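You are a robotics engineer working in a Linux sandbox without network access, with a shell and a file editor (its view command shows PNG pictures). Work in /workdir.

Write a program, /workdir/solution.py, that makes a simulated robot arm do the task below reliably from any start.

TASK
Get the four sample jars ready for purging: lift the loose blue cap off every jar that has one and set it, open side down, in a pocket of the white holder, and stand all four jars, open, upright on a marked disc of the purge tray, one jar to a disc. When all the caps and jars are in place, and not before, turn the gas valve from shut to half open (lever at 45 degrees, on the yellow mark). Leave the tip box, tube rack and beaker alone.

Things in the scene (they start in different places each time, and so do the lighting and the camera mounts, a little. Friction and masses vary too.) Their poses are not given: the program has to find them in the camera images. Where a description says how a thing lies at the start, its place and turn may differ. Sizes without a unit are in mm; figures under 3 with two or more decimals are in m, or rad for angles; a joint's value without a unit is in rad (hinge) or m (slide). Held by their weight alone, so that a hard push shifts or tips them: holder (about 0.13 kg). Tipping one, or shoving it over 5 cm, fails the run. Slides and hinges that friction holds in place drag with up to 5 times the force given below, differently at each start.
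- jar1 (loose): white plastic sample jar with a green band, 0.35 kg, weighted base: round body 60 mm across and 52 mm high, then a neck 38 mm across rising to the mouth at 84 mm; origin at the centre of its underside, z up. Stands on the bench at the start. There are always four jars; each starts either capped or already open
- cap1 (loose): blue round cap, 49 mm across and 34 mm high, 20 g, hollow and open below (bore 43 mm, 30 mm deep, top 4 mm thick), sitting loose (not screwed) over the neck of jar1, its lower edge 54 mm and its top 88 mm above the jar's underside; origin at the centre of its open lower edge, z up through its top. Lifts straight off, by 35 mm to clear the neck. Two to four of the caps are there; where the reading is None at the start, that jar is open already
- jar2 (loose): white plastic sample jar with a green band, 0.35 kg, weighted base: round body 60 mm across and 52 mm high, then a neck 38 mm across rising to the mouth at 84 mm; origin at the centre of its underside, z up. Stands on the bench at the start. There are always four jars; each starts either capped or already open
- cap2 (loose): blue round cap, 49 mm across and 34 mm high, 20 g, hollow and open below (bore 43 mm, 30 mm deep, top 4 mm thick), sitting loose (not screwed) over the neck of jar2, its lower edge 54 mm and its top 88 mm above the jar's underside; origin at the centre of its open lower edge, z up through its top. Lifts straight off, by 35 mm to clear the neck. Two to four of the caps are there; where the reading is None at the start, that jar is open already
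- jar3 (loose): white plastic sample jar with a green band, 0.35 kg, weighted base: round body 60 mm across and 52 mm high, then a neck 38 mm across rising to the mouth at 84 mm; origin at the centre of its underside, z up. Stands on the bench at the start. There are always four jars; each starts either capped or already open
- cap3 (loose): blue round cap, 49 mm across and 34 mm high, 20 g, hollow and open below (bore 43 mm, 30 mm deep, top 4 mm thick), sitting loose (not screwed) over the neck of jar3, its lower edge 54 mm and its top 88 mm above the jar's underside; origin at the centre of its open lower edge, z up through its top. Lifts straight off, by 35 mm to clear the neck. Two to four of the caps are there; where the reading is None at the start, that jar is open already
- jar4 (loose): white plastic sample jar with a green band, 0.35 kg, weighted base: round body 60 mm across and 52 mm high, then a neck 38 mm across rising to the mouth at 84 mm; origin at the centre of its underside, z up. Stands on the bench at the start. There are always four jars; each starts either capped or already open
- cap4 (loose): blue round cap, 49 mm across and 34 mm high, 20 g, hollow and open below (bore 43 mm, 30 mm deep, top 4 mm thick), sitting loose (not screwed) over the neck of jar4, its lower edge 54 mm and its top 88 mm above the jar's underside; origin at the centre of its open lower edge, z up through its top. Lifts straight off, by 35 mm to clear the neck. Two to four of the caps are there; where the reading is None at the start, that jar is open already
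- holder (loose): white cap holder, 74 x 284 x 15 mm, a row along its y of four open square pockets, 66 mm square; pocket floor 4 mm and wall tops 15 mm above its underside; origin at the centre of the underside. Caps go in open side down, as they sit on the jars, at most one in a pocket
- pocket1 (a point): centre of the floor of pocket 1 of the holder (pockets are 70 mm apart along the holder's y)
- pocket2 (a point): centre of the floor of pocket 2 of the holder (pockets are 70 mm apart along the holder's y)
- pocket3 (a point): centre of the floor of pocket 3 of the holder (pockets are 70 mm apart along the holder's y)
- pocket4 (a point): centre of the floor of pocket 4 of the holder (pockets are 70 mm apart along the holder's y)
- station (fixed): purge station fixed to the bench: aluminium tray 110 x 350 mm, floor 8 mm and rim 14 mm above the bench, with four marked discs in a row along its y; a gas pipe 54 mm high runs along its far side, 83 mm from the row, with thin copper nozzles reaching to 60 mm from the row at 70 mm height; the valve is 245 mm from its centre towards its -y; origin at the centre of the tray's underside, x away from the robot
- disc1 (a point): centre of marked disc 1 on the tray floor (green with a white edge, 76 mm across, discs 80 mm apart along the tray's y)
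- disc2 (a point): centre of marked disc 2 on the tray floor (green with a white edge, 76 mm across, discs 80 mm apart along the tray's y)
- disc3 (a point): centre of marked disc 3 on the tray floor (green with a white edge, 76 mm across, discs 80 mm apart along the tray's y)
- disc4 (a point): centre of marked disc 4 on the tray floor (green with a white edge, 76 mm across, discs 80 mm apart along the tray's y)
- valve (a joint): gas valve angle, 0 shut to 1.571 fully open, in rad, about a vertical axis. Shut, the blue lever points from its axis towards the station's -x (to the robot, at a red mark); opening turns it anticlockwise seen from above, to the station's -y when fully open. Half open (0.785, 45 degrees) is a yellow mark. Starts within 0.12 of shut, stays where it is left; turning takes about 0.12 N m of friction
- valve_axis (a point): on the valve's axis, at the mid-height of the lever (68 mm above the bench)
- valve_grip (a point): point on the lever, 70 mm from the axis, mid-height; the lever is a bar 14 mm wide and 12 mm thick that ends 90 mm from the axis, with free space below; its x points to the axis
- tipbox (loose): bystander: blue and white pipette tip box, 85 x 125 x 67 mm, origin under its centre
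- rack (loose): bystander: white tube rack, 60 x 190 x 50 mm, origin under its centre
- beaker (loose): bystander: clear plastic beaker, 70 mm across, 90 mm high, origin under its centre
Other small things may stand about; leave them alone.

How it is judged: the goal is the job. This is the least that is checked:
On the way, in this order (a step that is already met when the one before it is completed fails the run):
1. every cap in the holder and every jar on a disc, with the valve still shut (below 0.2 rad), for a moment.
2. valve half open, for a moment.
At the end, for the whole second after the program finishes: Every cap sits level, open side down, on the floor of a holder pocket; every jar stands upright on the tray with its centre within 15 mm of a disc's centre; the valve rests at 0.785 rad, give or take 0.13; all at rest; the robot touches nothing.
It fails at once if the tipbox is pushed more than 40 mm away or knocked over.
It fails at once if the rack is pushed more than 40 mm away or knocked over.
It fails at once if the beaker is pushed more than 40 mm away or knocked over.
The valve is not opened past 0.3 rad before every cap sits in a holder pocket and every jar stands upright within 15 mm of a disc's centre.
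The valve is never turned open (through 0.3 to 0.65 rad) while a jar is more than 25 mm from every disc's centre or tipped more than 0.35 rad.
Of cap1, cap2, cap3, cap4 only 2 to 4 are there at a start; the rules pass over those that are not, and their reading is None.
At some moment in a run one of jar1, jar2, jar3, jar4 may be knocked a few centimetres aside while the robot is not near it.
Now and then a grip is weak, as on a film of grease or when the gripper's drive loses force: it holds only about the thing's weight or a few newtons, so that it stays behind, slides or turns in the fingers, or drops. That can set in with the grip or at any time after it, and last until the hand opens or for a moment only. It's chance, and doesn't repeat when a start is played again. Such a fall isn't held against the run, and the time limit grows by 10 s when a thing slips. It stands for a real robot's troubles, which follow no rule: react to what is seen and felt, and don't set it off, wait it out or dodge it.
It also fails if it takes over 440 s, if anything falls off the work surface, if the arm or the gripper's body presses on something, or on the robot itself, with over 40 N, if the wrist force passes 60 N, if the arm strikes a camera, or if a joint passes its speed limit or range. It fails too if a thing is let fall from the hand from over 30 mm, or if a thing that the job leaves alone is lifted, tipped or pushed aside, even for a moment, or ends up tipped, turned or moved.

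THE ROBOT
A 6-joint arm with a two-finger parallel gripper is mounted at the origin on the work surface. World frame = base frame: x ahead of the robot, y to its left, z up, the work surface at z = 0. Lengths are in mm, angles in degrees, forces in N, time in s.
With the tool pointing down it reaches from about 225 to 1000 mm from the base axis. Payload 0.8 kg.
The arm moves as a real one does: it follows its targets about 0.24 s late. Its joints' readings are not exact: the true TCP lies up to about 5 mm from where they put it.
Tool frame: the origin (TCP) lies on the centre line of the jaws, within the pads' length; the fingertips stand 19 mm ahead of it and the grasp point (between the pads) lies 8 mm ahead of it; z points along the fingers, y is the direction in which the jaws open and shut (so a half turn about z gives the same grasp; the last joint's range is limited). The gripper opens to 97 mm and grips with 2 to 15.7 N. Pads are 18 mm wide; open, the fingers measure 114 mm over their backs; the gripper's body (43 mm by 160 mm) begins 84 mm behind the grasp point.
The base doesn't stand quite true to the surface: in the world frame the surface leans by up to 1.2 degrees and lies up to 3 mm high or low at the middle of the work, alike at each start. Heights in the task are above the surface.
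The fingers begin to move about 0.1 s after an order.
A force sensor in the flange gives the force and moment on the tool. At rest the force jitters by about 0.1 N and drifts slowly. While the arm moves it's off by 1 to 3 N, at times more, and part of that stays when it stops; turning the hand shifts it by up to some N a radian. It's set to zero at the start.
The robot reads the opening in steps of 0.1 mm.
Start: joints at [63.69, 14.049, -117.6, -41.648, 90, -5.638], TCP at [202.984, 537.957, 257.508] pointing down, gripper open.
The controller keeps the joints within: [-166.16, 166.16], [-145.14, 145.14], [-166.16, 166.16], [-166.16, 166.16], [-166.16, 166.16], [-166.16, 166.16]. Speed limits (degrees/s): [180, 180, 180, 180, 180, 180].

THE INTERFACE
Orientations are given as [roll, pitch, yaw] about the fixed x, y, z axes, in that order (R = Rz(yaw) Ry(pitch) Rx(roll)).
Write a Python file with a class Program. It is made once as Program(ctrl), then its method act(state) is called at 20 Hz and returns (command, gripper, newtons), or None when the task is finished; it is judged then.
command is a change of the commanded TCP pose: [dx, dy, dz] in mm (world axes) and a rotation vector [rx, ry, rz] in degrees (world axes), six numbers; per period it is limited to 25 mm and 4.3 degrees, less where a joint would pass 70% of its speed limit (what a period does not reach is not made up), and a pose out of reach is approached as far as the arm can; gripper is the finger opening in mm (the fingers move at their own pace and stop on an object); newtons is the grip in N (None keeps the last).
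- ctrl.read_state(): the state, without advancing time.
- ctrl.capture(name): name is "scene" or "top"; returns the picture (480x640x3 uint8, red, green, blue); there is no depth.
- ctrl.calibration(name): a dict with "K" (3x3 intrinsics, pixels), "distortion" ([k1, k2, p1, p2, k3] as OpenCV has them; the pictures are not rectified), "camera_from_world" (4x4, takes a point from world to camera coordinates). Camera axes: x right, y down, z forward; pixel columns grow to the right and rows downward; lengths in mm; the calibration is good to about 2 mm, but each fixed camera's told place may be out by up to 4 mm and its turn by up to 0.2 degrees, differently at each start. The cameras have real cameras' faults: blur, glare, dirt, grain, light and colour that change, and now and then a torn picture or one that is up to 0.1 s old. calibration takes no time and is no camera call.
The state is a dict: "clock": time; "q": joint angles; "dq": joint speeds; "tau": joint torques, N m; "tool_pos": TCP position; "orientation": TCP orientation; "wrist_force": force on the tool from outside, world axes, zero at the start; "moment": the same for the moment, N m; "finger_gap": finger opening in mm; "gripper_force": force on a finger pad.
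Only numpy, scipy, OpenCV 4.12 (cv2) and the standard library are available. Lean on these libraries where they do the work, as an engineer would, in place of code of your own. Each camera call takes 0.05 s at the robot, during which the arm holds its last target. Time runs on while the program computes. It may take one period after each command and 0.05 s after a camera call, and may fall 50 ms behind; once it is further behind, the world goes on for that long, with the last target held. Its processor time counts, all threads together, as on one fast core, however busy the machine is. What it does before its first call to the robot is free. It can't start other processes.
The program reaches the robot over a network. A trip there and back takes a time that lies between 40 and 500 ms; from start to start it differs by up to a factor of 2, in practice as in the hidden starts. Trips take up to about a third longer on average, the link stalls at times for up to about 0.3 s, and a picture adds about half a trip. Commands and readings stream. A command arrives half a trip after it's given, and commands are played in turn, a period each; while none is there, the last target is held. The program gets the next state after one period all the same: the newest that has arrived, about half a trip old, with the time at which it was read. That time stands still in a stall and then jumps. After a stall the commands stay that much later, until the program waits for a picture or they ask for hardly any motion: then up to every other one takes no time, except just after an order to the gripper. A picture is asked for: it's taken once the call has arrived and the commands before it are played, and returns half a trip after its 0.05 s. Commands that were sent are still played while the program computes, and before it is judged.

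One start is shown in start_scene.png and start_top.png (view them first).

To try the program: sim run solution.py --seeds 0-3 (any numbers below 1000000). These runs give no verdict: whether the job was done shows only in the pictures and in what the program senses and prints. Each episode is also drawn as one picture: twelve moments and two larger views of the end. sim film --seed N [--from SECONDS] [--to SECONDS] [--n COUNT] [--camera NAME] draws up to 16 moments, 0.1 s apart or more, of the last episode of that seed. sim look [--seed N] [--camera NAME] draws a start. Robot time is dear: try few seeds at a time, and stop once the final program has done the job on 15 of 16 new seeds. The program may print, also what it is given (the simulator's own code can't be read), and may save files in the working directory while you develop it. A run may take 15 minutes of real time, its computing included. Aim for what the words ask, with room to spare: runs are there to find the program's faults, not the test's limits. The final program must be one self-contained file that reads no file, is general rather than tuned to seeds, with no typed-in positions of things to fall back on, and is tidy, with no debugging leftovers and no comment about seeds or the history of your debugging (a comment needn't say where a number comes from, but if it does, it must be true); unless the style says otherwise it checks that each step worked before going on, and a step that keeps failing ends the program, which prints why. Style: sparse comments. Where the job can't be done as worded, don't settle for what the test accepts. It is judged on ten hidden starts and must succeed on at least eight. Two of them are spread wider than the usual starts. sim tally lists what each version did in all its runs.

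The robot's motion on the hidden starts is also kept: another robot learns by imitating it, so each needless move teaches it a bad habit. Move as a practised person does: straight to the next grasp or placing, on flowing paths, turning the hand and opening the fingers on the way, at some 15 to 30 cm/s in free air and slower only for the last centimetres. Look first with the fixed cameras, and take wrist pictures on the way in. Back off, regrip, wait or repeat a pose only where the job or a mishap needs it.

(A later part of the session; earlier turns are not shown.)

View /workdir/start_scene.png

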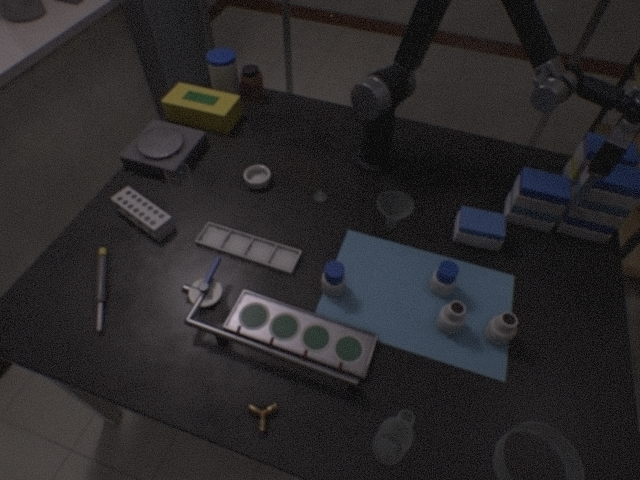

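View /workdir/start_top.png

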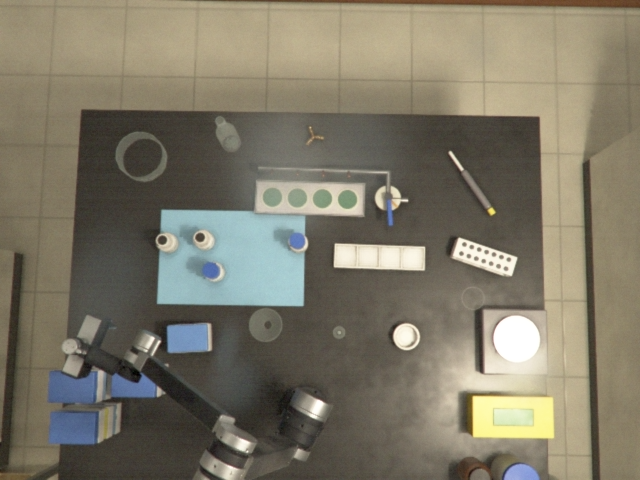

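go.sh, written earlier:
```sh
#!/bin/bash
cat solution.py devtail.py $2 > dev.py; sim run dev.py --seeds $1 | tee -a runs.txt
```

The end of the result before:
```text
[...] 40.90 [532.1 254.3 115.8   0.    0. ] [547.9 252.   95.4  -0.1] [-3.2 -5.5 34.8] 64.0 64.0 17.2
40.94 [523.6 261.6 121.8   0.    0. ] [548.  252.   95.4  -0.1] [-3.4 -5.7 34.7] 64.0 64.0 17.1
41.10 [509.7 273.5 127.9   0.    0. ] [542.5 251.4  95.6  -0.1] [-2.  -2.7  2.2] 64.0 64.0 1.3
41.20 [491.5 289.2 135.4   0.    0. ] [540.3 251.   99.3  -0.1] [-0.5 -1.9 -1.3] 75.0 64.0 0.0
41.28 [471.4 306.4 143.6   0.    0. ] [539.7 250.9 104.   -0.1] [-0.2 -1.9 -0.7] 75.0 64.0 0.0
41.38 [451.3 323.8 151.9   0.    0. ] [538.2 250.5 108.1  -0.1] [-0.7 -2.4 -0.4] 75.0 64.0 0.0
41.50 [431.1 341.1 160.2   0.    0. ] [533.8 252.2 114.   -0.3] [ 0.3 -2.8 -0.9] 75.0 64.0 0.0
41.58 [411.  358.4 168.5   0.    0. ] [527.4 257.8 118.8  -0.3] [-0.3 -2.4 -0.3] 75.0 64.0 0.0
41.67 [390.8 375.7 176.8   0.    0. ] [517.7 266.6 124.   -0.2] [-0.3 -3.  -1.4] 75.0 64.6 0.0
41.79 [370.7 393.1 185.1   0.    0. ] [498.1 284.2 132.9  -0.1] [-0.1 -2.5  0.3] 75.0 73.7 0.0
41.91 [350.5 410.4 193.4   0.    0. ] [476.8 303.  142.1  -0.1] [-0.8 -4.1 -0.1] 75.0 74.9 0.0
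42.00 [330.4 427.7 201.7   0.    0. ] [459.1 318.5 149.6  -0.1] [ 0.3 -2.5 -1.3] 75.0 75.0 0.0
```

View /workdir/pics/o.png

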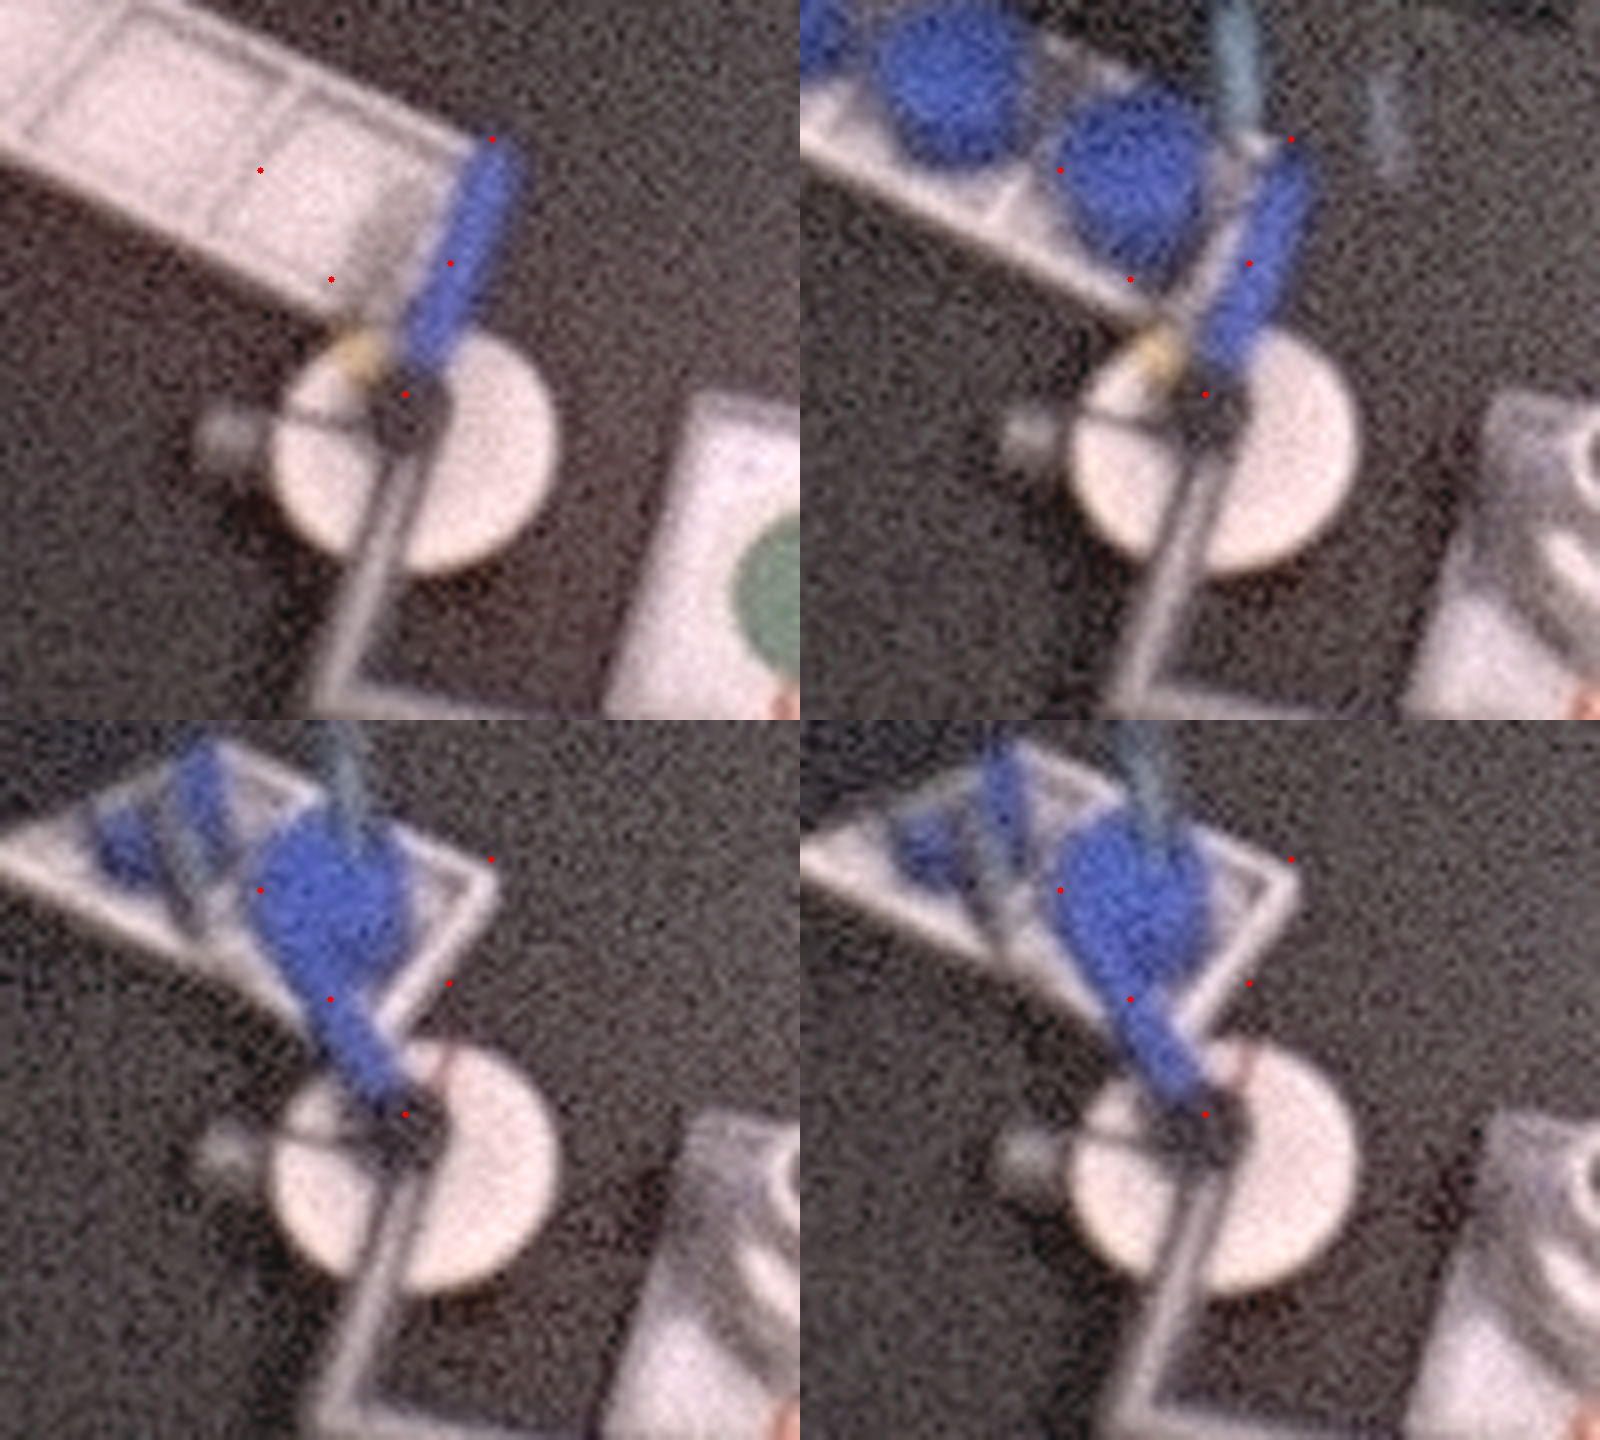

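```bash
cd /workdir && cat > t13.py <<'E'
import glob
from lg import *
from solution import *
def like(a,b,xy,base,off=(0,0),cue='white'):
    t=np.arctan2(*(a.camera.place[:2]-xy)[::-1])
    p=grid(np.arange(-4,46,2.5),np.arange(-42,43,2.5));p=p[distance(p,(0,0))<44]
    pts=placed(np.r_[xy,t],p)
    v=[cv2.remap(w.cues[cue],a.camera.project(np.float32(np.c_[pts+o,np.full(len(p),base+10)]))[None],None,cv2.INTER_LINEAR)[0] for w,o in ((a,0),(b,np.array(off)))]
    return np.corrcoef(*v)[0,1]
pos=[];neg=[];sh={d:[] for d in (5,8,12,20,30)}
for f in sorted(glob.glob('logs/*.pkl')):
    R=load(f[5:-4]);A=[r for r in R if r[0]=='pic'];P=[r for r in A if r[1]=='scene']
    if not P[-1][5]['jars'] or not isinstance(P[-1][5]['jars'][0],dict) or len(P[-1][4])<5: continue
    for i in range(1,len(P)-1):
        if P[i][4] is None or not P[i][5]['jars']: continue
        b=bench(R,P[i]);c=b.cameras[1];v0,v1,v2=(View(c,P[k][2]) for k in (i-1,i,i+1))
        b2=bench(R,P[i+1]);b0=bench(R,P[i-1]) if P[i-1][5]['jars'] else b
        for j in b.jars:
            if distance(j.xy,P[i][4])>10: continue
            sc=v1.find(j.shape,around(j.xy,8,2))[0]
            if min(distance(j.xy,k.xy) for k in b0.jars)<7:
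                pos.append((round(like(v0,v1,j.xy,j.base),2),round(float(sc),2),j.capped,P[i-1][4] is not None and bool(distance(P[i-1][4],j.xy)<10),f[5:-4],round(P[i][3]['clock'])))
                for d in sh: sh[d].append(max(like(v0,v1,j.xy,j.base,d*unit(a)) for a in np.arange(8)*np.pi/4))
            if min(distance(j.xy,k.xy) for k in b2.jars)>20: neg.append(round(like(v1,v2,j.xy,j.base),2))
print(len(pos));[print(*p) for p in sorted(pos)[:28]]
print('faint');[print(*p) for p in pos if p[1]<.35]
print(np.sort(neg)[::-1][:20].tolist())
for d in sh: print(d,np.percentile(sh[d],[50,90,100]).round(2).tolist())
E
python3 t13.py
```

```text
107
-0.07 0.91 True False 292045 54
0.16 0.57 True False 553958 21
0.22 0.57 True False 527613 39
0.29 0.9 True False 574455 36
0.38 0.77 True False 656513 42
0.51 0.77 True False 374872 50
0.62 0.29 False False 481895 40
0.68 0.89 False True 656513 35
0.7 0.74 False False 527613 66
0.73 0.48 False True 553958 13
0.73 0.57 True False 410859 26
0.75 0.79 True False 358275 63
0.78 0.71 True False 656513 26
0.78 0.86 False True 673002 76
0.8 0.67 False True 656513 13
0.82 0.14 False True 410859 35
0.82 0.36 False True 481895 68
0.84 0.55 False True 553958 33
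0.86 0.73 True False 656513 5
0.86 0.82 False False 656513 19
0.87 0.75 True False 673002 22
0.87 0.86 False True 292045 46
0.88 0.0 False True 410859 13
0.88 0.7 True False 527613 5
0.88 0.87 False True 656513 50
0.89 0.36 True False 481895 58
0.89 0.46 False False 481895 45
0.89 0.83 False True 374872 13
faint
0.88 0.0 False True 410859 13
0.82 0.14 False True 410859 35
0.94 0.27 False True 410859 65
0.94 0.32 True False 481895 22
0.62 0.29 False False 481895 40
0.91 0.28 False True 481895 41
0.94 0.12 False True 527613 48
0.97 0.27 True False 553958 40
0.9 0.08 False True 553958 50
0.99 0.28 False False 673002 40
[0.81, 0.7, 0.55, 0.46, 0.44, 0.41, 0.4, 0.38, 0.34, 0.33, 0.32, 0.31, 0.24, 0.23, 0.23, 0.23, 0.22, 0.22, 0.19, 0.15]
5 [0.9, 0.95, 0.97]
8 [0.83, 0.9, 0.95]
12 [0.71, 0.8, 0.88]
20 [0.5, 0.61, 0.8]
30 [0.34, 0.47, 0.58]
```

```bash
cd /workdir && cp solution.py sol_v14.py && python3 - <<'E'
s=open('solution.py').read()
def rep(a,b):
    global s
    assert s.count(a)==1,a
    s=s.replace(a,b)
rep('''    def attitude(self, xy, base):''','''    def foot(self, xy, base, margin):
        """The part of the picture, 2 mm to a pixel, that shows the near side of a jar below its cap."""
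        toward = np.arctan2(*(self.camera.place[:2] - xy)[::-1])
        rows, columns = np.arange(-4 - margin, 42 + margin, 2), np.arange(-38 - margin, 40 + margin, 2)
        points = placed(np.r_[xy, toward], grid(rows, columns))
        pixels = self.camera.project(np.float32(np.c_[points, np.full(len(points), base + 10)]))
        return cv2.remap(self.cues["white"], pixels.reshape(len(rows), -1, 2), None, cv2.INTER_LINEAR)

    def unmoved(self, earlier, xy, base):
        """Whether a jar's body stands as in an earlier view. It shows even where glare hides the mouth."""
        matches = cv2.matchTemplate(self.foot(xy, base, 12), earlier.foot(xy, base, 0), cv2.TM_CCOEFF_NORMED)
        _, best, _, at = cv2.minMaxLoc(matches)
        return best > 0.78 and 2 * distance(at, (6, 6)) < 5

    def attitude(self, xy, base):''')
rep("    faint: bool = False  # glare hides it from the scene camera where it stands\n","    last_view: View = None  # a scene view from when it was last found standing here\n")
rep("self.xy, self.base, self.lean, self.faint = xy, base, lean, False","self.xy, self.base, self.lean, self.last_view = xy, base, lean, None")
rep('''    def seen_at(self, xy):
''','''    def seen_at(self, xy, view):
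        self.last_view = view
''')
rep("faint=s.scores[1] < FAINT) for s in found]","last_view=views[1]) for s in found]")
rep("for _, aside, xy, base in blue:","for _, _, xy, base in blue:")
rep("self.floor(xy), faint=aside < FAINT))","self.floor(xy), last_view=views[1]))")
rep("            unmoved = any(","            in_place = any(")
rep("(2 if unmoved else 4)","(2 if in_place else 4)")
rep("lean = None if unmoved else","lean = None if in_place else")
rep("max(base, 0), lean, faint=aside < FAINT))","max(base, 0), lean, last_view=views[1]))")
a=s.index("        rival = there");b=s.index("    def check(")
s=s[:a]+'''        rival = there > max(SURE, here + 0.15)
        if not rival and may_be_hidden:
            return Seen.AS_BELIEVED
        if not rival and here > FAINT:
            jar.seen_at(xy, scene)
            return Seen.AS_BELIEVED
        if jar.last_view and scene.unmoved(jar.last_view, jar.xy, jar.base):
            return Seen.AS_BELIEVED

        top = views("top")
        above, xy = self.sight(top, jar, jar.xy)
        if above > SURE:
            jar.seen_at(xy, jar.last_view if may_be_hidden else scene)
            return Seen.AS_BELIEVED
        above, xy = self.search_nearby(top, jar)
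        if above > CERTAIN or rival:
            view, xy = (top, xy) if above > CERTAIN else (scene, elsewhere)
            jar.move_to(xy, self.floor(xy))
            jar.xy, jar.last_view = self.sight(view, jar, xy)[1], scene
            return Seen.MOVED
        return Seen.AS_BELIEVED if here > SEEN else Seen.MISSING

'''+s[b:]
rep("jar.capped = jar.faint = False","jar.capped = False")
rep(" or jar.faint or bench.on_disc(jar))"," or bench.on_disc(jar))")
rep("thing.lean is not None or thing.faint","thing.lean is not None")
rep('''            if score > SEEN and abs(angle - bench.valve_angle) > 0.075:
''','''            doubt = 0.075 if score > SURE else 0.15  # a blue cap behind the lever blurs its outline
            if score > SEEN and abs(angle - bench.valve_angle) > doubt:
''')
open('solution.py','w').write(s)
d=open('devtail.py').read().replace("jars=[dict(vars(j)) for j in b.jars]","jars=[dict(vars(j),last_view=None) for j in b.jars]");open('devtail.py','w').write(d)
d=open('lg.py').read().replace("S.Jar(**j)","S.Jar(**{k:v for k,v in j.items() if k!='faint'})");open('lg.py','w').write(d)
E
grep -n faint solution.py; awk 'length>120{print FILENAME": "FNR}' solution.py
cat > t14.py <<'E'
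import glob
from lg import *
from solution import *
def m(v,e,xy,base):
    _,best,_,at=cv2.minMaxLoc(cv2.matchTemplate(v.foot(xy,base,12),e.foot(xy,base,0),cv2.TM_CCOEFF_NORMED));return round(best,2),round(2*float(distance(at,(6,6))))
n=0
for f in sorted(glob.glob('logs/*.pkl')):
    R=load(f[5:-4]);A=[r for r in R if r[0]=='pic'];P=[r for r in A if r[1]=='scene']
    if not P[-1][5]['jars'] or not isinstance(P[-1][5]['jars'][0],dict) or len(P[-1][4])<5: continue
    for i in range(1,len(P)-1):
        if P[i][4] is None or not P[i][5]['jars']: continue
        b=bench(R,P[i]);c=b.cameras[1];v0,v1,v2=(View(c,P[k][2]) for k in (i-1,i,i+1))
        b2=bench(R,P[i+1]);b0=bench(R,P[i-1]) if P[i-1][5]['jars'] else b
        for j in b.jars:
            sc=v1.find(j.shape,around(j.xy,8,2))[0];t=round(P[i][3]['clock']);hov=distance(j.xy,P[i][4])<10
            if min(distance(j.xy,k.xy) for k in b2.jars)>12:
                n+=1
                for x,y in ((v1,v0),(v2,v1)):
                    r=m(x,y,j.xy,j.base)
                    if r[0]>.55 and (x is v2 or not hov): print('GONE',f,t,x is v2,r,round(float(sc),2),hov)
            elif hov and sc<.35 and min(distance(j.xy,k.xy) for k in b0.jars)<7: print('   faint',f,t,m(v1,v0,j.xy,j.base))
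print(n)
E
python3 t14.py
```

```text
GONE logs/329798.pkl 14 True (0.63, 7) 0.87 True
GONE logs/329798.pkl 30 True (0.99, 0) -0.11 False
GONE logs/329798.pkl 49 True (0.69, 4) 0.88 True
   faint logs/410859.pkl 13 (0.92, 3)
GONE logs/410859.pkl 16 False (0.98, 0) 0.08 False
   faint logs/410859.pkl 35 (0.89, 6)
GONE logs/410859.pkl 44 True (0.8, 0) -0.07 False
   faint logs/481895.pkl 22 (0.94, 0)
   faint logs/481895.pkl 40 (0.71, 6)
GONE logs/481895.pkl 40 True (0.92, 0) 0.53 False
   faint logs/481895.pkl 41 (0.9, 2)
   faint logs/527613.pkl 48 (0.97, 2)
GONE logs/527613.pkl 48 False (0.59, 6) -0.03 False
GONE logs/527613.pkl 48 True (0.98, 0) -0.03 False
GONE logs/527613.pkl 48 True (0.98, 0) -0.24 False
GONE logs/527613.pkl 50 False (0.89, 2) 0.34 False
GONE logs/539412.pkl 21 True (0.99, 0) -0.2 False
   faint logs/553958.pkl 40 (0.98, 0)
   faint logs/553958.pkl 50 (0.93, 2)
GONE logs/553958.pkl 53 True (0.98, 0) -0.05 False
GONE logs/553958.pkl 54 False (0.94, 0) 0.33 False
GONE logs/574455.pkl 45 True (0.84, 2) 0.9 True
GONE logs/673002.pkl 32 False (0.59, 3) -0.08 False
GONE logs/673002.pkl 32 True (0.99, 0) -0.08 False
GONE logs/673002.pkl 33 True (0.64, 3) 0.84 True
61
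```

```bash
cd /workdir && python3 - <<'E'
import cv2
from lg import *
from solution import *
rows=[]
for k,t in (('574455',45),('481895',40),('329798',49),('410859',35)):
    R=load(k);P=[r for r in R if r[0]=='pic' and r[1]=='scene'];i=min(range(len(P)),key=lambda i:abs(P[i][3]['clock']-t))
    b=bench(R,P[i]);c=b.cameras[1];b2=bench(R,P[i+1])
    j=max(b.jars,key=lambda j:min(distance(j.xy,q.xy) for q in b2.jars)) if k!='410859' else b.jars[3]
    print(k,j.xy,[q.xy for q in b2.jars]);o=[]
    for r in ((P[i],P[i+1]) if k!='410859' else (P[i-1],P[i])):
        im=cv2.remap(r[2],*c.maps,cv2.INTER_LINEAR);p=c.project(np.r_[j.xy,30]).astype(int)
        cr=im[p[1]-35:p[1]+35,p[0]-45:p[0]+45];cr=np.clip(cr*(250/np.percentile(cr,99.5)),0,255).astype(np.uint8)
        o.append(cv2.resize(cr,(360,280),interpolation=cv2.INTER_CUBIC))
        f=View(c,r[2]).foot(j.xy,j.base,0);f=cv2.normalize(f,None,0,255,cv2.NORM_MINMAX).astype(np.uint8)
        o.append(cv2.cvtColor(cv2.resize(f,(360,280)),cv2.COLOR_GRAY2RGB))
    rows.append(np.hstack(o))
cv2.imwrite('pics/o.png',np.vstack(rows)[...,::-1])
E
```

View /workdir/pics/o.png

```text
574455 [340.7 312.4] [array([617.7, -34.1]), array([412.9, 339.7]), array([643.3, 204.8]), array([625.2,  45.7])]
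481895 [554.8  62.4] [array([484.6, 448.3]), array([362.6, 300.7]), array([546. , -16.2]), array([568.7,  52.9])]
329798 [479.5 349. ] [array([ 647.1, -188.6]), array([518.6, 390.8]), array([ 648.2, -108. ]), array([646.5, -28.8])]
410859 [537.9 251.3] [array([503.8, 409.9]), array([445.7, 338.7]), array([ 563.4, -125.8]), array([537.9, 251.3])]
```

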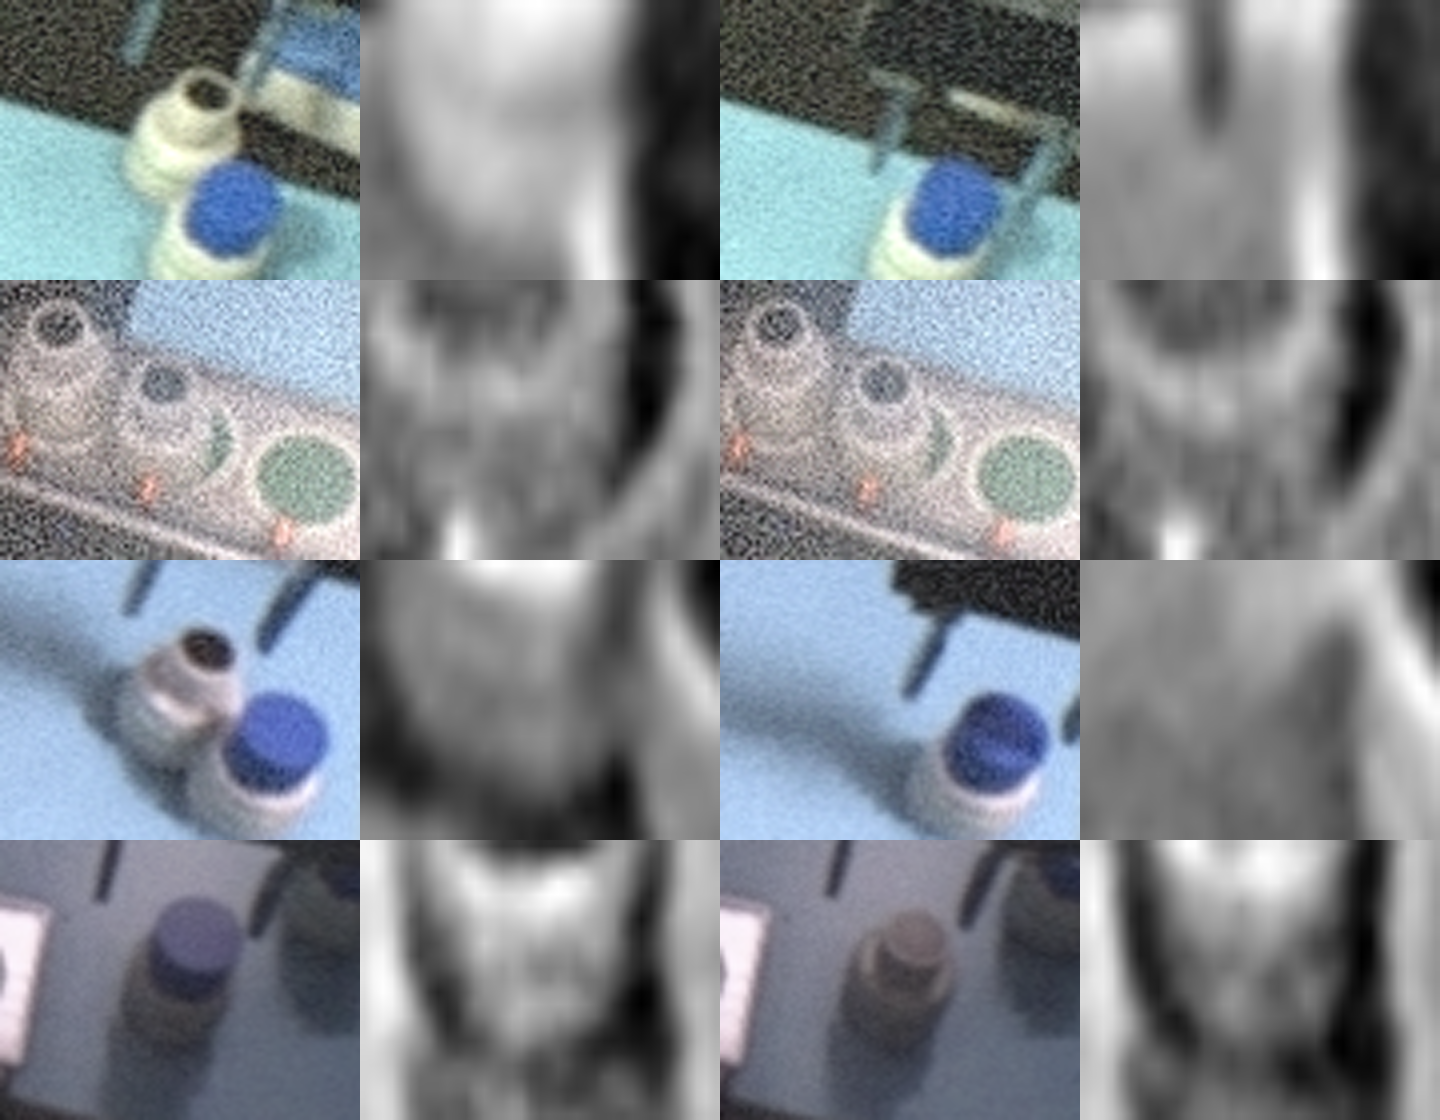

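```bash
cd /workdir && python3 - <<'E'
s=open('solution.py').read()
def rep(a,b):
    global s
    assert s.count(a)==1,a
    s=s.replace(a,b)
rep("np.arange(-4 - margin, 42 + margin, 2)","np.arange(-margin, 44 + margin, 2)")
rep("best > 0.78 and 2 * distance(at, (6, 6)) < 5","best > 0.86 and 2 * distance(at, (6, 6)) < 7")
rep('''        if not rival and may_be_hidden:
            return Seen.AS_BELIEVED
        if not rival and here > FAINT:
            jar.seen_at(xy, scene)
            return Seen.AS_BELIEVED
        if jar.last_view and scene.unmoved(jar.last_view, jar.xy, jar.base):
            return Seen.AS_BELIEVED
''','''        if not rival:
            if here > FAINT and not may_be_hidden:
                jar.seen_at(xy, scene)
            if here > FAINT or may_be_hidden or (jar.last_view and scene.unmoved(jar.last_view, jar.xy, jar.base)):
                return Seen.AS_BELIEVED
''')
open('solution.py','w').write(s)
E
python3 t14.py | grep -E "faint|True$"; ./go.sh 2000,2003,2004 | grep -v drawn
```

```text
GONE logs/292045.pkl 46 True (0.61, 12) 0.86 True
GONE logs/329798.pkl 14 True (0.65, 4) 0.87 True
GONE logs/329798.pkl 49 True (0.74, 2) 0.88 True
   faint logs/410859.pkl 13 (0.93, 3)
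   faint logs/410859.pkl 35 (0.93, 2)
   faint logs/481895.pkl 22 (0.93, 0)
   faint logs/481895.pkl 40 (0.72, 6)
   faint logs/481895.pkl 41 (0.89, 0)
GONE logs/481895.pkl 45 True (0.57, 0) 0.46 True
   faint logs/527613.pkl 48 (0.97, 3)
   faint logs/553958.pkl 40 (0.98, 0)
   faint logs/553958.pkl 50 (0.94, 2)
GONE logs/574455.pkl 45 True (0.85, 4) 0.9 True
GONE logs/673002.pkl 33 True (0.73, 2) 0.84 True
seed 2000: ran (76.63 s, 0.51 s of it while the program computed)
  peaks (forces smoothed over 0.04 s; joint_speed as a share of its limit): {'wrist_N': 10.07, 'joint_speed': 0.22}
  printed:
    key 553958
    59.3 s: standing aside for a clear view
    61.7 s: a jar has moved
    Done: caps in the holder, jars on the discs, valve half open.
    t 74.275
seed 2003: ran (78.1 s, 0.47 s of it while the program computed)
  peaks (forces smoothed over 0.04 s; joint_speed as a share of its limit): {'wrist_N': 9.33, 'joint_speed': 0.22}
  printed:
    key 358275
    Done: caps in the holder, jars on the discs, valve half open.
    t 75.4417
seed 2004: ran (83.46 s, 0.45 s of it while the program computed)
  peaks (forces smoothed over 0.04 s; joint_speed as a share of its limit): {'wrist_N': 13.81, 'joint_speed': 0.29}
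  printed:
    key 410859
    46.4 s: a jar has moved
    Done: caps in the holder, jars on the discs, valve half open.
    t 80.9833
3 run
```

```bash
cd /workdir && sim run solution.py --seeds 3000-3007 | tee final3.txt | grep -v drawn
```

```text
seed 3000: ran (65.17 s, 0.44 s of it while the program computed)
  peaks (forces smoothed over 0.04 s; joint_speed as a share of its limit): {'wrist_N': 11.96, 'joint_speed': 0.22}
  printed:
    Done: caps in the holder, jars on the discs, valve half open.
seed 3001: ran (82.13 s, 0.38 s of it while the program computed)
  peaks (forces smoothed over 0.04 s; joint_speed as a share of its limit): {'wrist_N': 12.95, 'joint_speed': 0.22}
  printed:
    53.5 s: a jar has moved
    Done: caps in the holder, jars on the discs, valve half open.
seed 3002: ran (62.67 s, 0.42 s of it while the program computed)
  peaks (forces smoothed over 0.04 s; joint_speed as a share of its limit): {'wrist_N': 9.83, 'joint_speed': 0.22}
  printed:
    7.6 s: a jar slipped
    16.6 s: a jar has moved
    Done: caps in the holder, jars on the discs, valve half open.
seed 3003: ran (80.63 s, 0.46 s of it while the program computed)
  peaks (forces smoothed over 0.04 s; joint_speed as a share of its limit): {'wrist_N': 7.62, 'joint_speed': 0.29}
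  printed:
    52.0 s: a jar has moved
    Done: caps in the holder, jars on the discs, valve half open.
seed 3004: ran (69.03 s, 0.45 s of it while the program computed)
  peaks (forces smoothed over 0.04 s; joint_speed as a share of its limit): {'wrist_N': 9.05, 'joint_speed': 0.23}
  printed:
    50.8 s: a jar has moved
    Done: caps in the holder, jars on the discs, valve half open.
seed 3005: ran (57.63 s, 0.46 s of it while the program computed)
  peaks (forces smoothed over 0.04 s; joint_speed as a share of its limit): {'wrist_N': 9.16, 'joint_speed': 0.22}
  printed:
    27.8 s: a jar has moved
    Done: caps in the holder, jars on the discs, valve half open.
seed 3006: ran (62.02 s, 0.5 s of it while the program computed)
  peaks (forces smoothed over 0.04 s; joint_speed as a share of its limit): {'wrist_N': 13.6, 'joint_speed': 0.22}
  printed:
    22.3 s: a jar has moved
    Done: caps in the holder, jars on the discs, valve half open.
seed 3007: ran (66.93 s, 0.47 s of it while the program computed)
  peaks (forces smoothed over 0.04 s; joint_speed as a share of its limit): {'wrist_N': 10.17, 'joint_speed': 0.22}
  printed:
    31.8 s: a jar slipped
    51.5 s: a jar has moved
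    Done: caps in the holder, jars on the discs, valve half open.
8 run
```

```bash
cd /workdir && sim run solution.py --seeds 3008-3015 | tee -a final3.txt | grep -v drawn; python3 - <<'E'
import cv2,re,numpy as np
fs=re.findall(r'picture: (\S+)',open('final3.txt').read());o=[]
for f in fs:
    im=cv2.imread(f);t=np.vstack([im[790:970,190:490],im[815:995,700:1000]]);t=cv2.resize(t,None,fx=1.6,fy=1.6,interpolation=cv2.INTER_CUBIC)
    cv2.putText(t,f[-8:-4],(5,22),0,.8,(0,0,255),2);o.append(t)
for k in (0,1): cv2.imwrite(f'pics/m{k}.png',np.vstack([np.hstack(o[8*k+i:8*k+i+4]) for i in (0,4)]))
E
sim tally | tail -12
```

View /workdir/pics/m0.png

View /workdir/pics/m1.png

```text
seed 3008: ran (60.36 s, 0.45 s of it while the program computed)
  peaks (forces smoothed over 0.04 s; joint_speed as a share of its limit): {'wrist_N': 7.96, 'joint_speed': 0.22}
  printed:
    20.2 s: a cap slipped
    Done: caps in the holder, jars on the discs, valve half open.
seed 3009: ran (80.58 s, 0.46 s of it while the program computed)
  peaks (forces smoothed over 0.04 s; joint_speed as a share of its limit): {'wrist_N': 13.6, 'joint_speed': 0.22}
  printed:
    57.7 s: a jar has moved
    Done: caps in the holder, jars on the discs, valve half open.
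seed 3010: ran (68.03 s, 0.45 s of it while the program computed)
  peaks (forces smoothed over 0.04 s; joint_speed as a share of its limit): {'wrist_N': 10.85, 'joint_speed': 0.21}
  printed:
    20.7 s: a jar has moved
    Done: caps in the holder, jars on the discs, valve half open.
seed 3011: ran (58.19 s, 0.5 s of it while the program computed)
  peaks (forces smoothed over 0.04 s; joint_speed as a share of its limit): {'wrist_N': 9.04, 'joint_speed': 0.22}
  printed:
    Done: caps in the holder, jars on the discs, valve half open.
seed 3012: ran (67.98 s, 0.42 s of it while the program computed)
  peaks (forces smoothed over 0.04 s; joint_speed as a share of its limit): {'wrist_N': 7.25, 'joint_speed': 0.22}
  printed:
    28.8 s: a jar has moved
    Done: caps in the holder, jars on the discs, valve half open.
seed 3013: ran (69.15 s, 0.46 s of it while the program computed)
  peaks (forces smoothed over 0.04 s; joint_speed as a share of its limit): {'wrist_N': 11.33, 'joint_speed': 0.3}
  printed:
    37.5 s: a jar has moved
    Done: caps in the holder, jars on the discs, valve half open.
seed 3014: ran (69.23 s, 0.47 s of it while the program computed)
  peaks (forces smoothed over 0.04 s; joint_speed as a share of its limit): {'wrist_N': 13.2, 'joint_speed': 0.22}
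  printed:
    Done: caps in the holder, jars on the discs, valve half open.
seed 3015: ran (64.83 s, 0.47 s of it while the program computed)
  peaks (forces smoothed over 0.04 s; joint_speed as a share of its limit): {'wrist_N': 7.46, 'joint_speed': 0.21}
  printed:
    7.6 s: a cap slipped
    45.8 s: a jar has moved
    Done: caps in the holder, jars on the discs, valve half open.
8 run
version 7, dev.py: 3 runs, on seeds 12,16,19; peak wrist force 36 N, highest fall 82 mm, largest shift of a thing to be left alone 0 mm
version 8, dev.py: 2 runs, on seeds 12,16; peak wrist force 21 N, highest fall 30 mm, largest shift of a thing to be left alone 0 mm
version 9, probe.py: 48 runs, on seeds 100-147; peak wrist force 0 N, highest fall 0 mm, largest shift of a thing to be left alone 0 mm
version 10, dev.py: 6 runs, on seeds 20-25; peak wrist force 25 N, highest fall 0 mm, largest shift of a thing to be left alone 0 mm
version 11, dev.py: 1 runs, on seeds 12; peak wrist force 10 N, highest fall 37 mm, largest shift of a thing to be left alone 0 mm
version 12, dev.py: 1 runs, on seeds 12; peak wrist force 4 N, highest fall 1 mm, largest shift of a thing to be left alone 0 mm
version 13, solution.py: 16 runs, on seeds 1000-1015; peak wrist force 20 N, highest fall 12 mm, largest shift of a thing to be left alone 0 mm
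version 14, dev.py: 2 runs, on seeds 1010,1015; peak wrist force 62 N, highest fall 0 mm, largest shift of a thing to be left alone 0 mm
version 15, dev.py: 5 runs, on seeds 1010,1015,2000,2003-2004; peak wrist force 37 N, highest fall 0 mm, largest shift of a thing to be left alone 0 mm
version 16, solution.py: 8 runs, on seeds 2000-2007; peak wrist force 35 N, highest fall 0 mm, largest shift of a thing to be left alone 0 mm
version 17, dev.py: 3 runs, on seeds 2000,2003-2004; peak wrist force 14 N, highest fall 0 mm, largest shift of a thing to be left alone 0 mm
version 18, solution.py as it stands: 16 runs, on seeds 3000-3015; peak wrist force 14 N, highest fall 0 mm, largest shift of a thing to be left alone 0 mm
```

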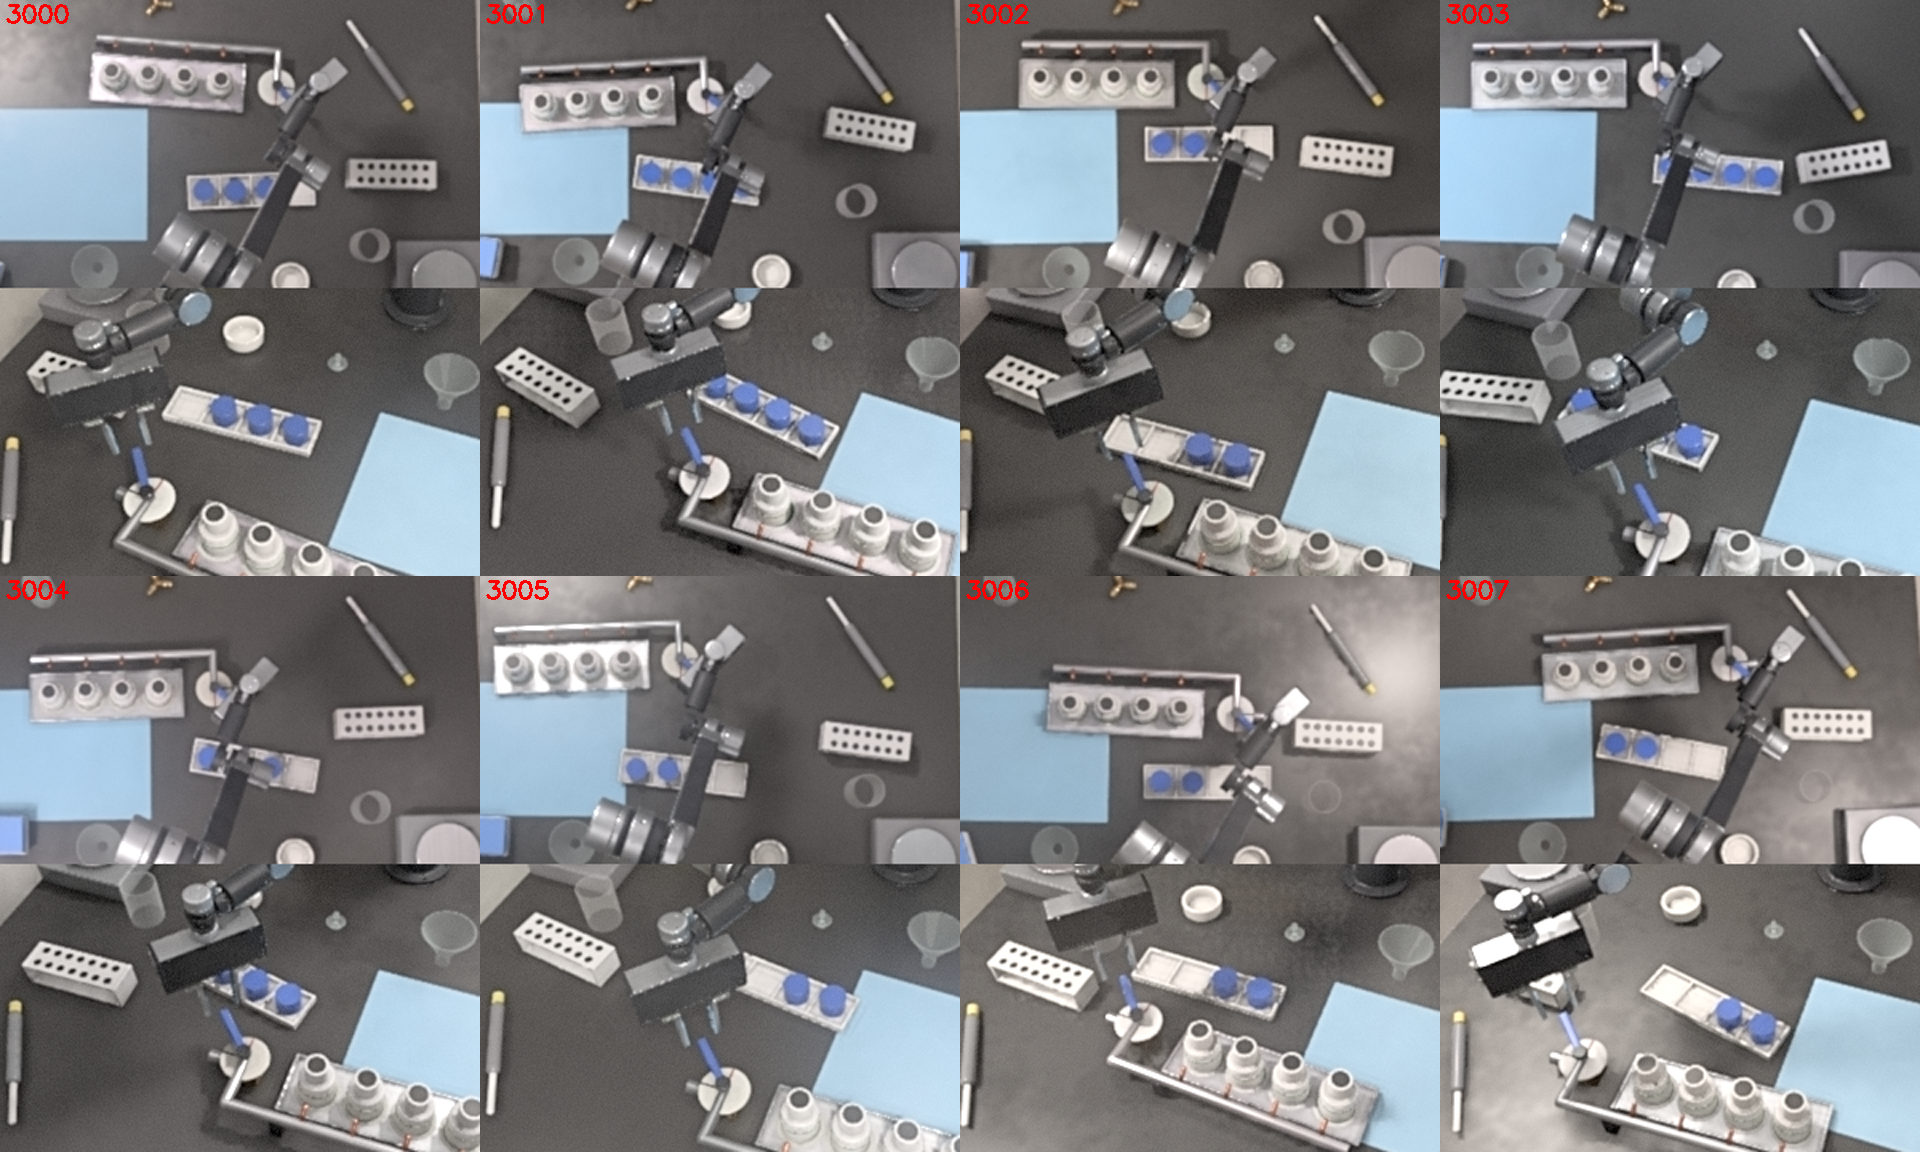

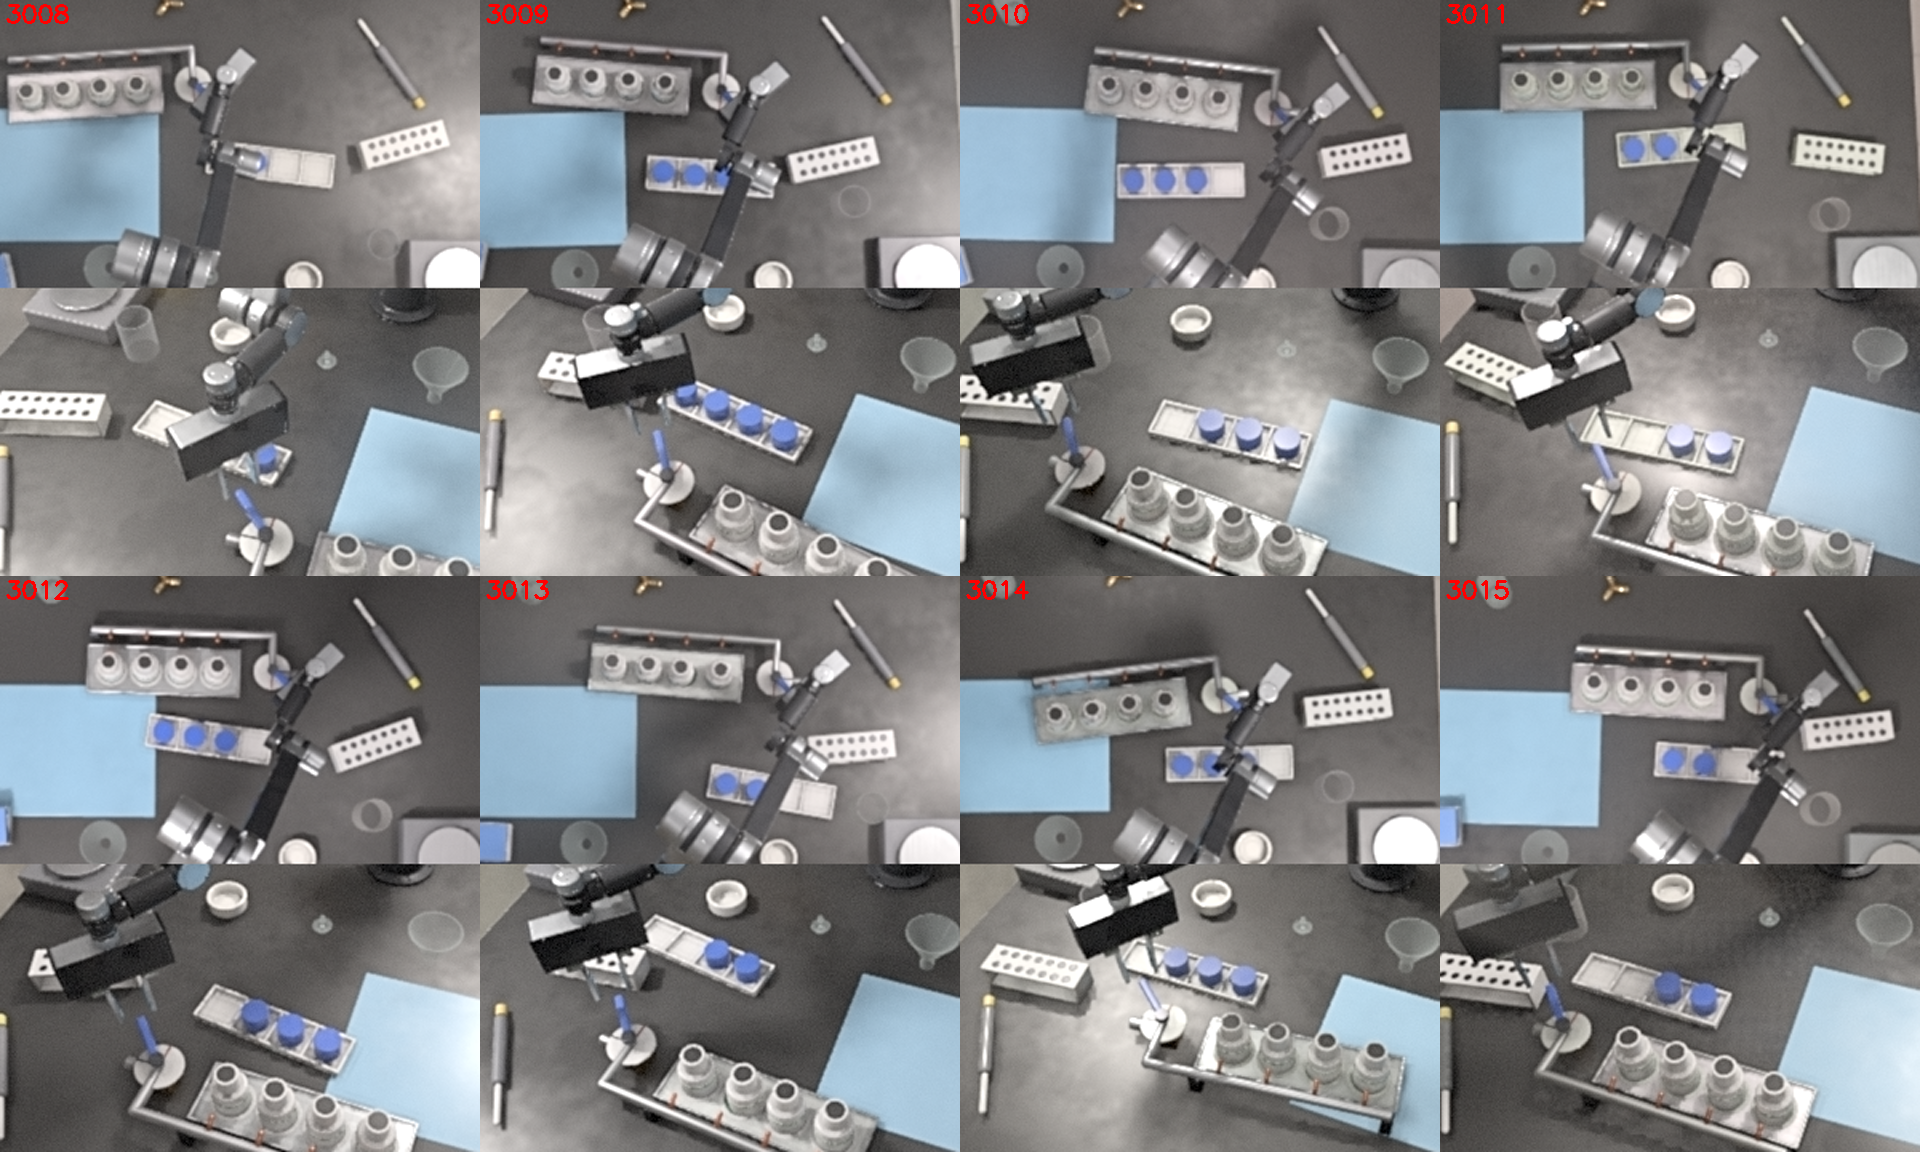

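```bash
cd /workdir && python3 -m pyflakes solution.py 2>&1 | head -3; grep -n -i -E "seed|debug|open\(|pickle|imwrite" solution.py; grep -n "#" solution.py | cut -c1-150; wc -l solution.py
```

```text
19:BENCH = np.array([-0.00066, -0.00706, -1.57])  # bench z = BENCH . (x, y, 1), measured by touch
20:BASE_OFFSET = np.radians(0.45)  # true heading of the arm less its reading, measured from where things landed
24:HAND_SEEN_AT = np.array([0.0, 1.2])  # where the hand's top face shows, from the centre of the jaws
26:MM_PER_RAD = 220.0  # weighs turning against travel
27:GLIDE = 0.55  # slope at which a load comes down to its carrying height
28:CLEAR = 18.0  # height kept above obstacles
29:KNOCK = 70.0  # how far a jar may have been knocked since it was last seen
30:ROOM = 26.0  # how much wider than a thing the fingers open
39:SEEN, FAINT, SURE, CERTAIN = 0.2, 0.35, 0.55, 0.66  # outline scores
84:# ---------------------------------------------------------------- seeing
94:    inside: float  # how far from the edge the cue is read
274:    lean: float = None  # the direction in which it may be leaning
275:    bias: np.ndarray = 0.0  # where it is, less where the scene camera alone puts it
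276:    last_view: View = None  # a scene view from when it was last found standing here
299:    turns: int = 0  # quarter turns from upright
300:    axis: float = None  # the direction of its axis, if it lies on its side
436:            base = max(base - (10 if turns == 1 else 5), POCKET_FLOOR)  # a tilted cap needs a deeper grip
583:# ---------------------------------------------------------------- planning
655:# ---------------------------------------------------------------- moving
713:    height: float  # of the grasp point above the thing's underside
714:    overlap: float  # of the fingers with the thing
716:    lift: float  # the part of the lift that is taken gently
717:    carry: float  # the underside's height in free air
970:        # The creep gives time to notice a loss before the shut fingers can press hard on the fallen thing.
998:            doubt = 0.075 if score > SURE else 0.15  # a blue cap behind the lever blurs its outline
1003:            end = HALF_OPEN + 0.025 * np.sign(HALF_OPEN - bench.valve_angle)  # the arm lags under the valve's drag
1019 solution.py
```

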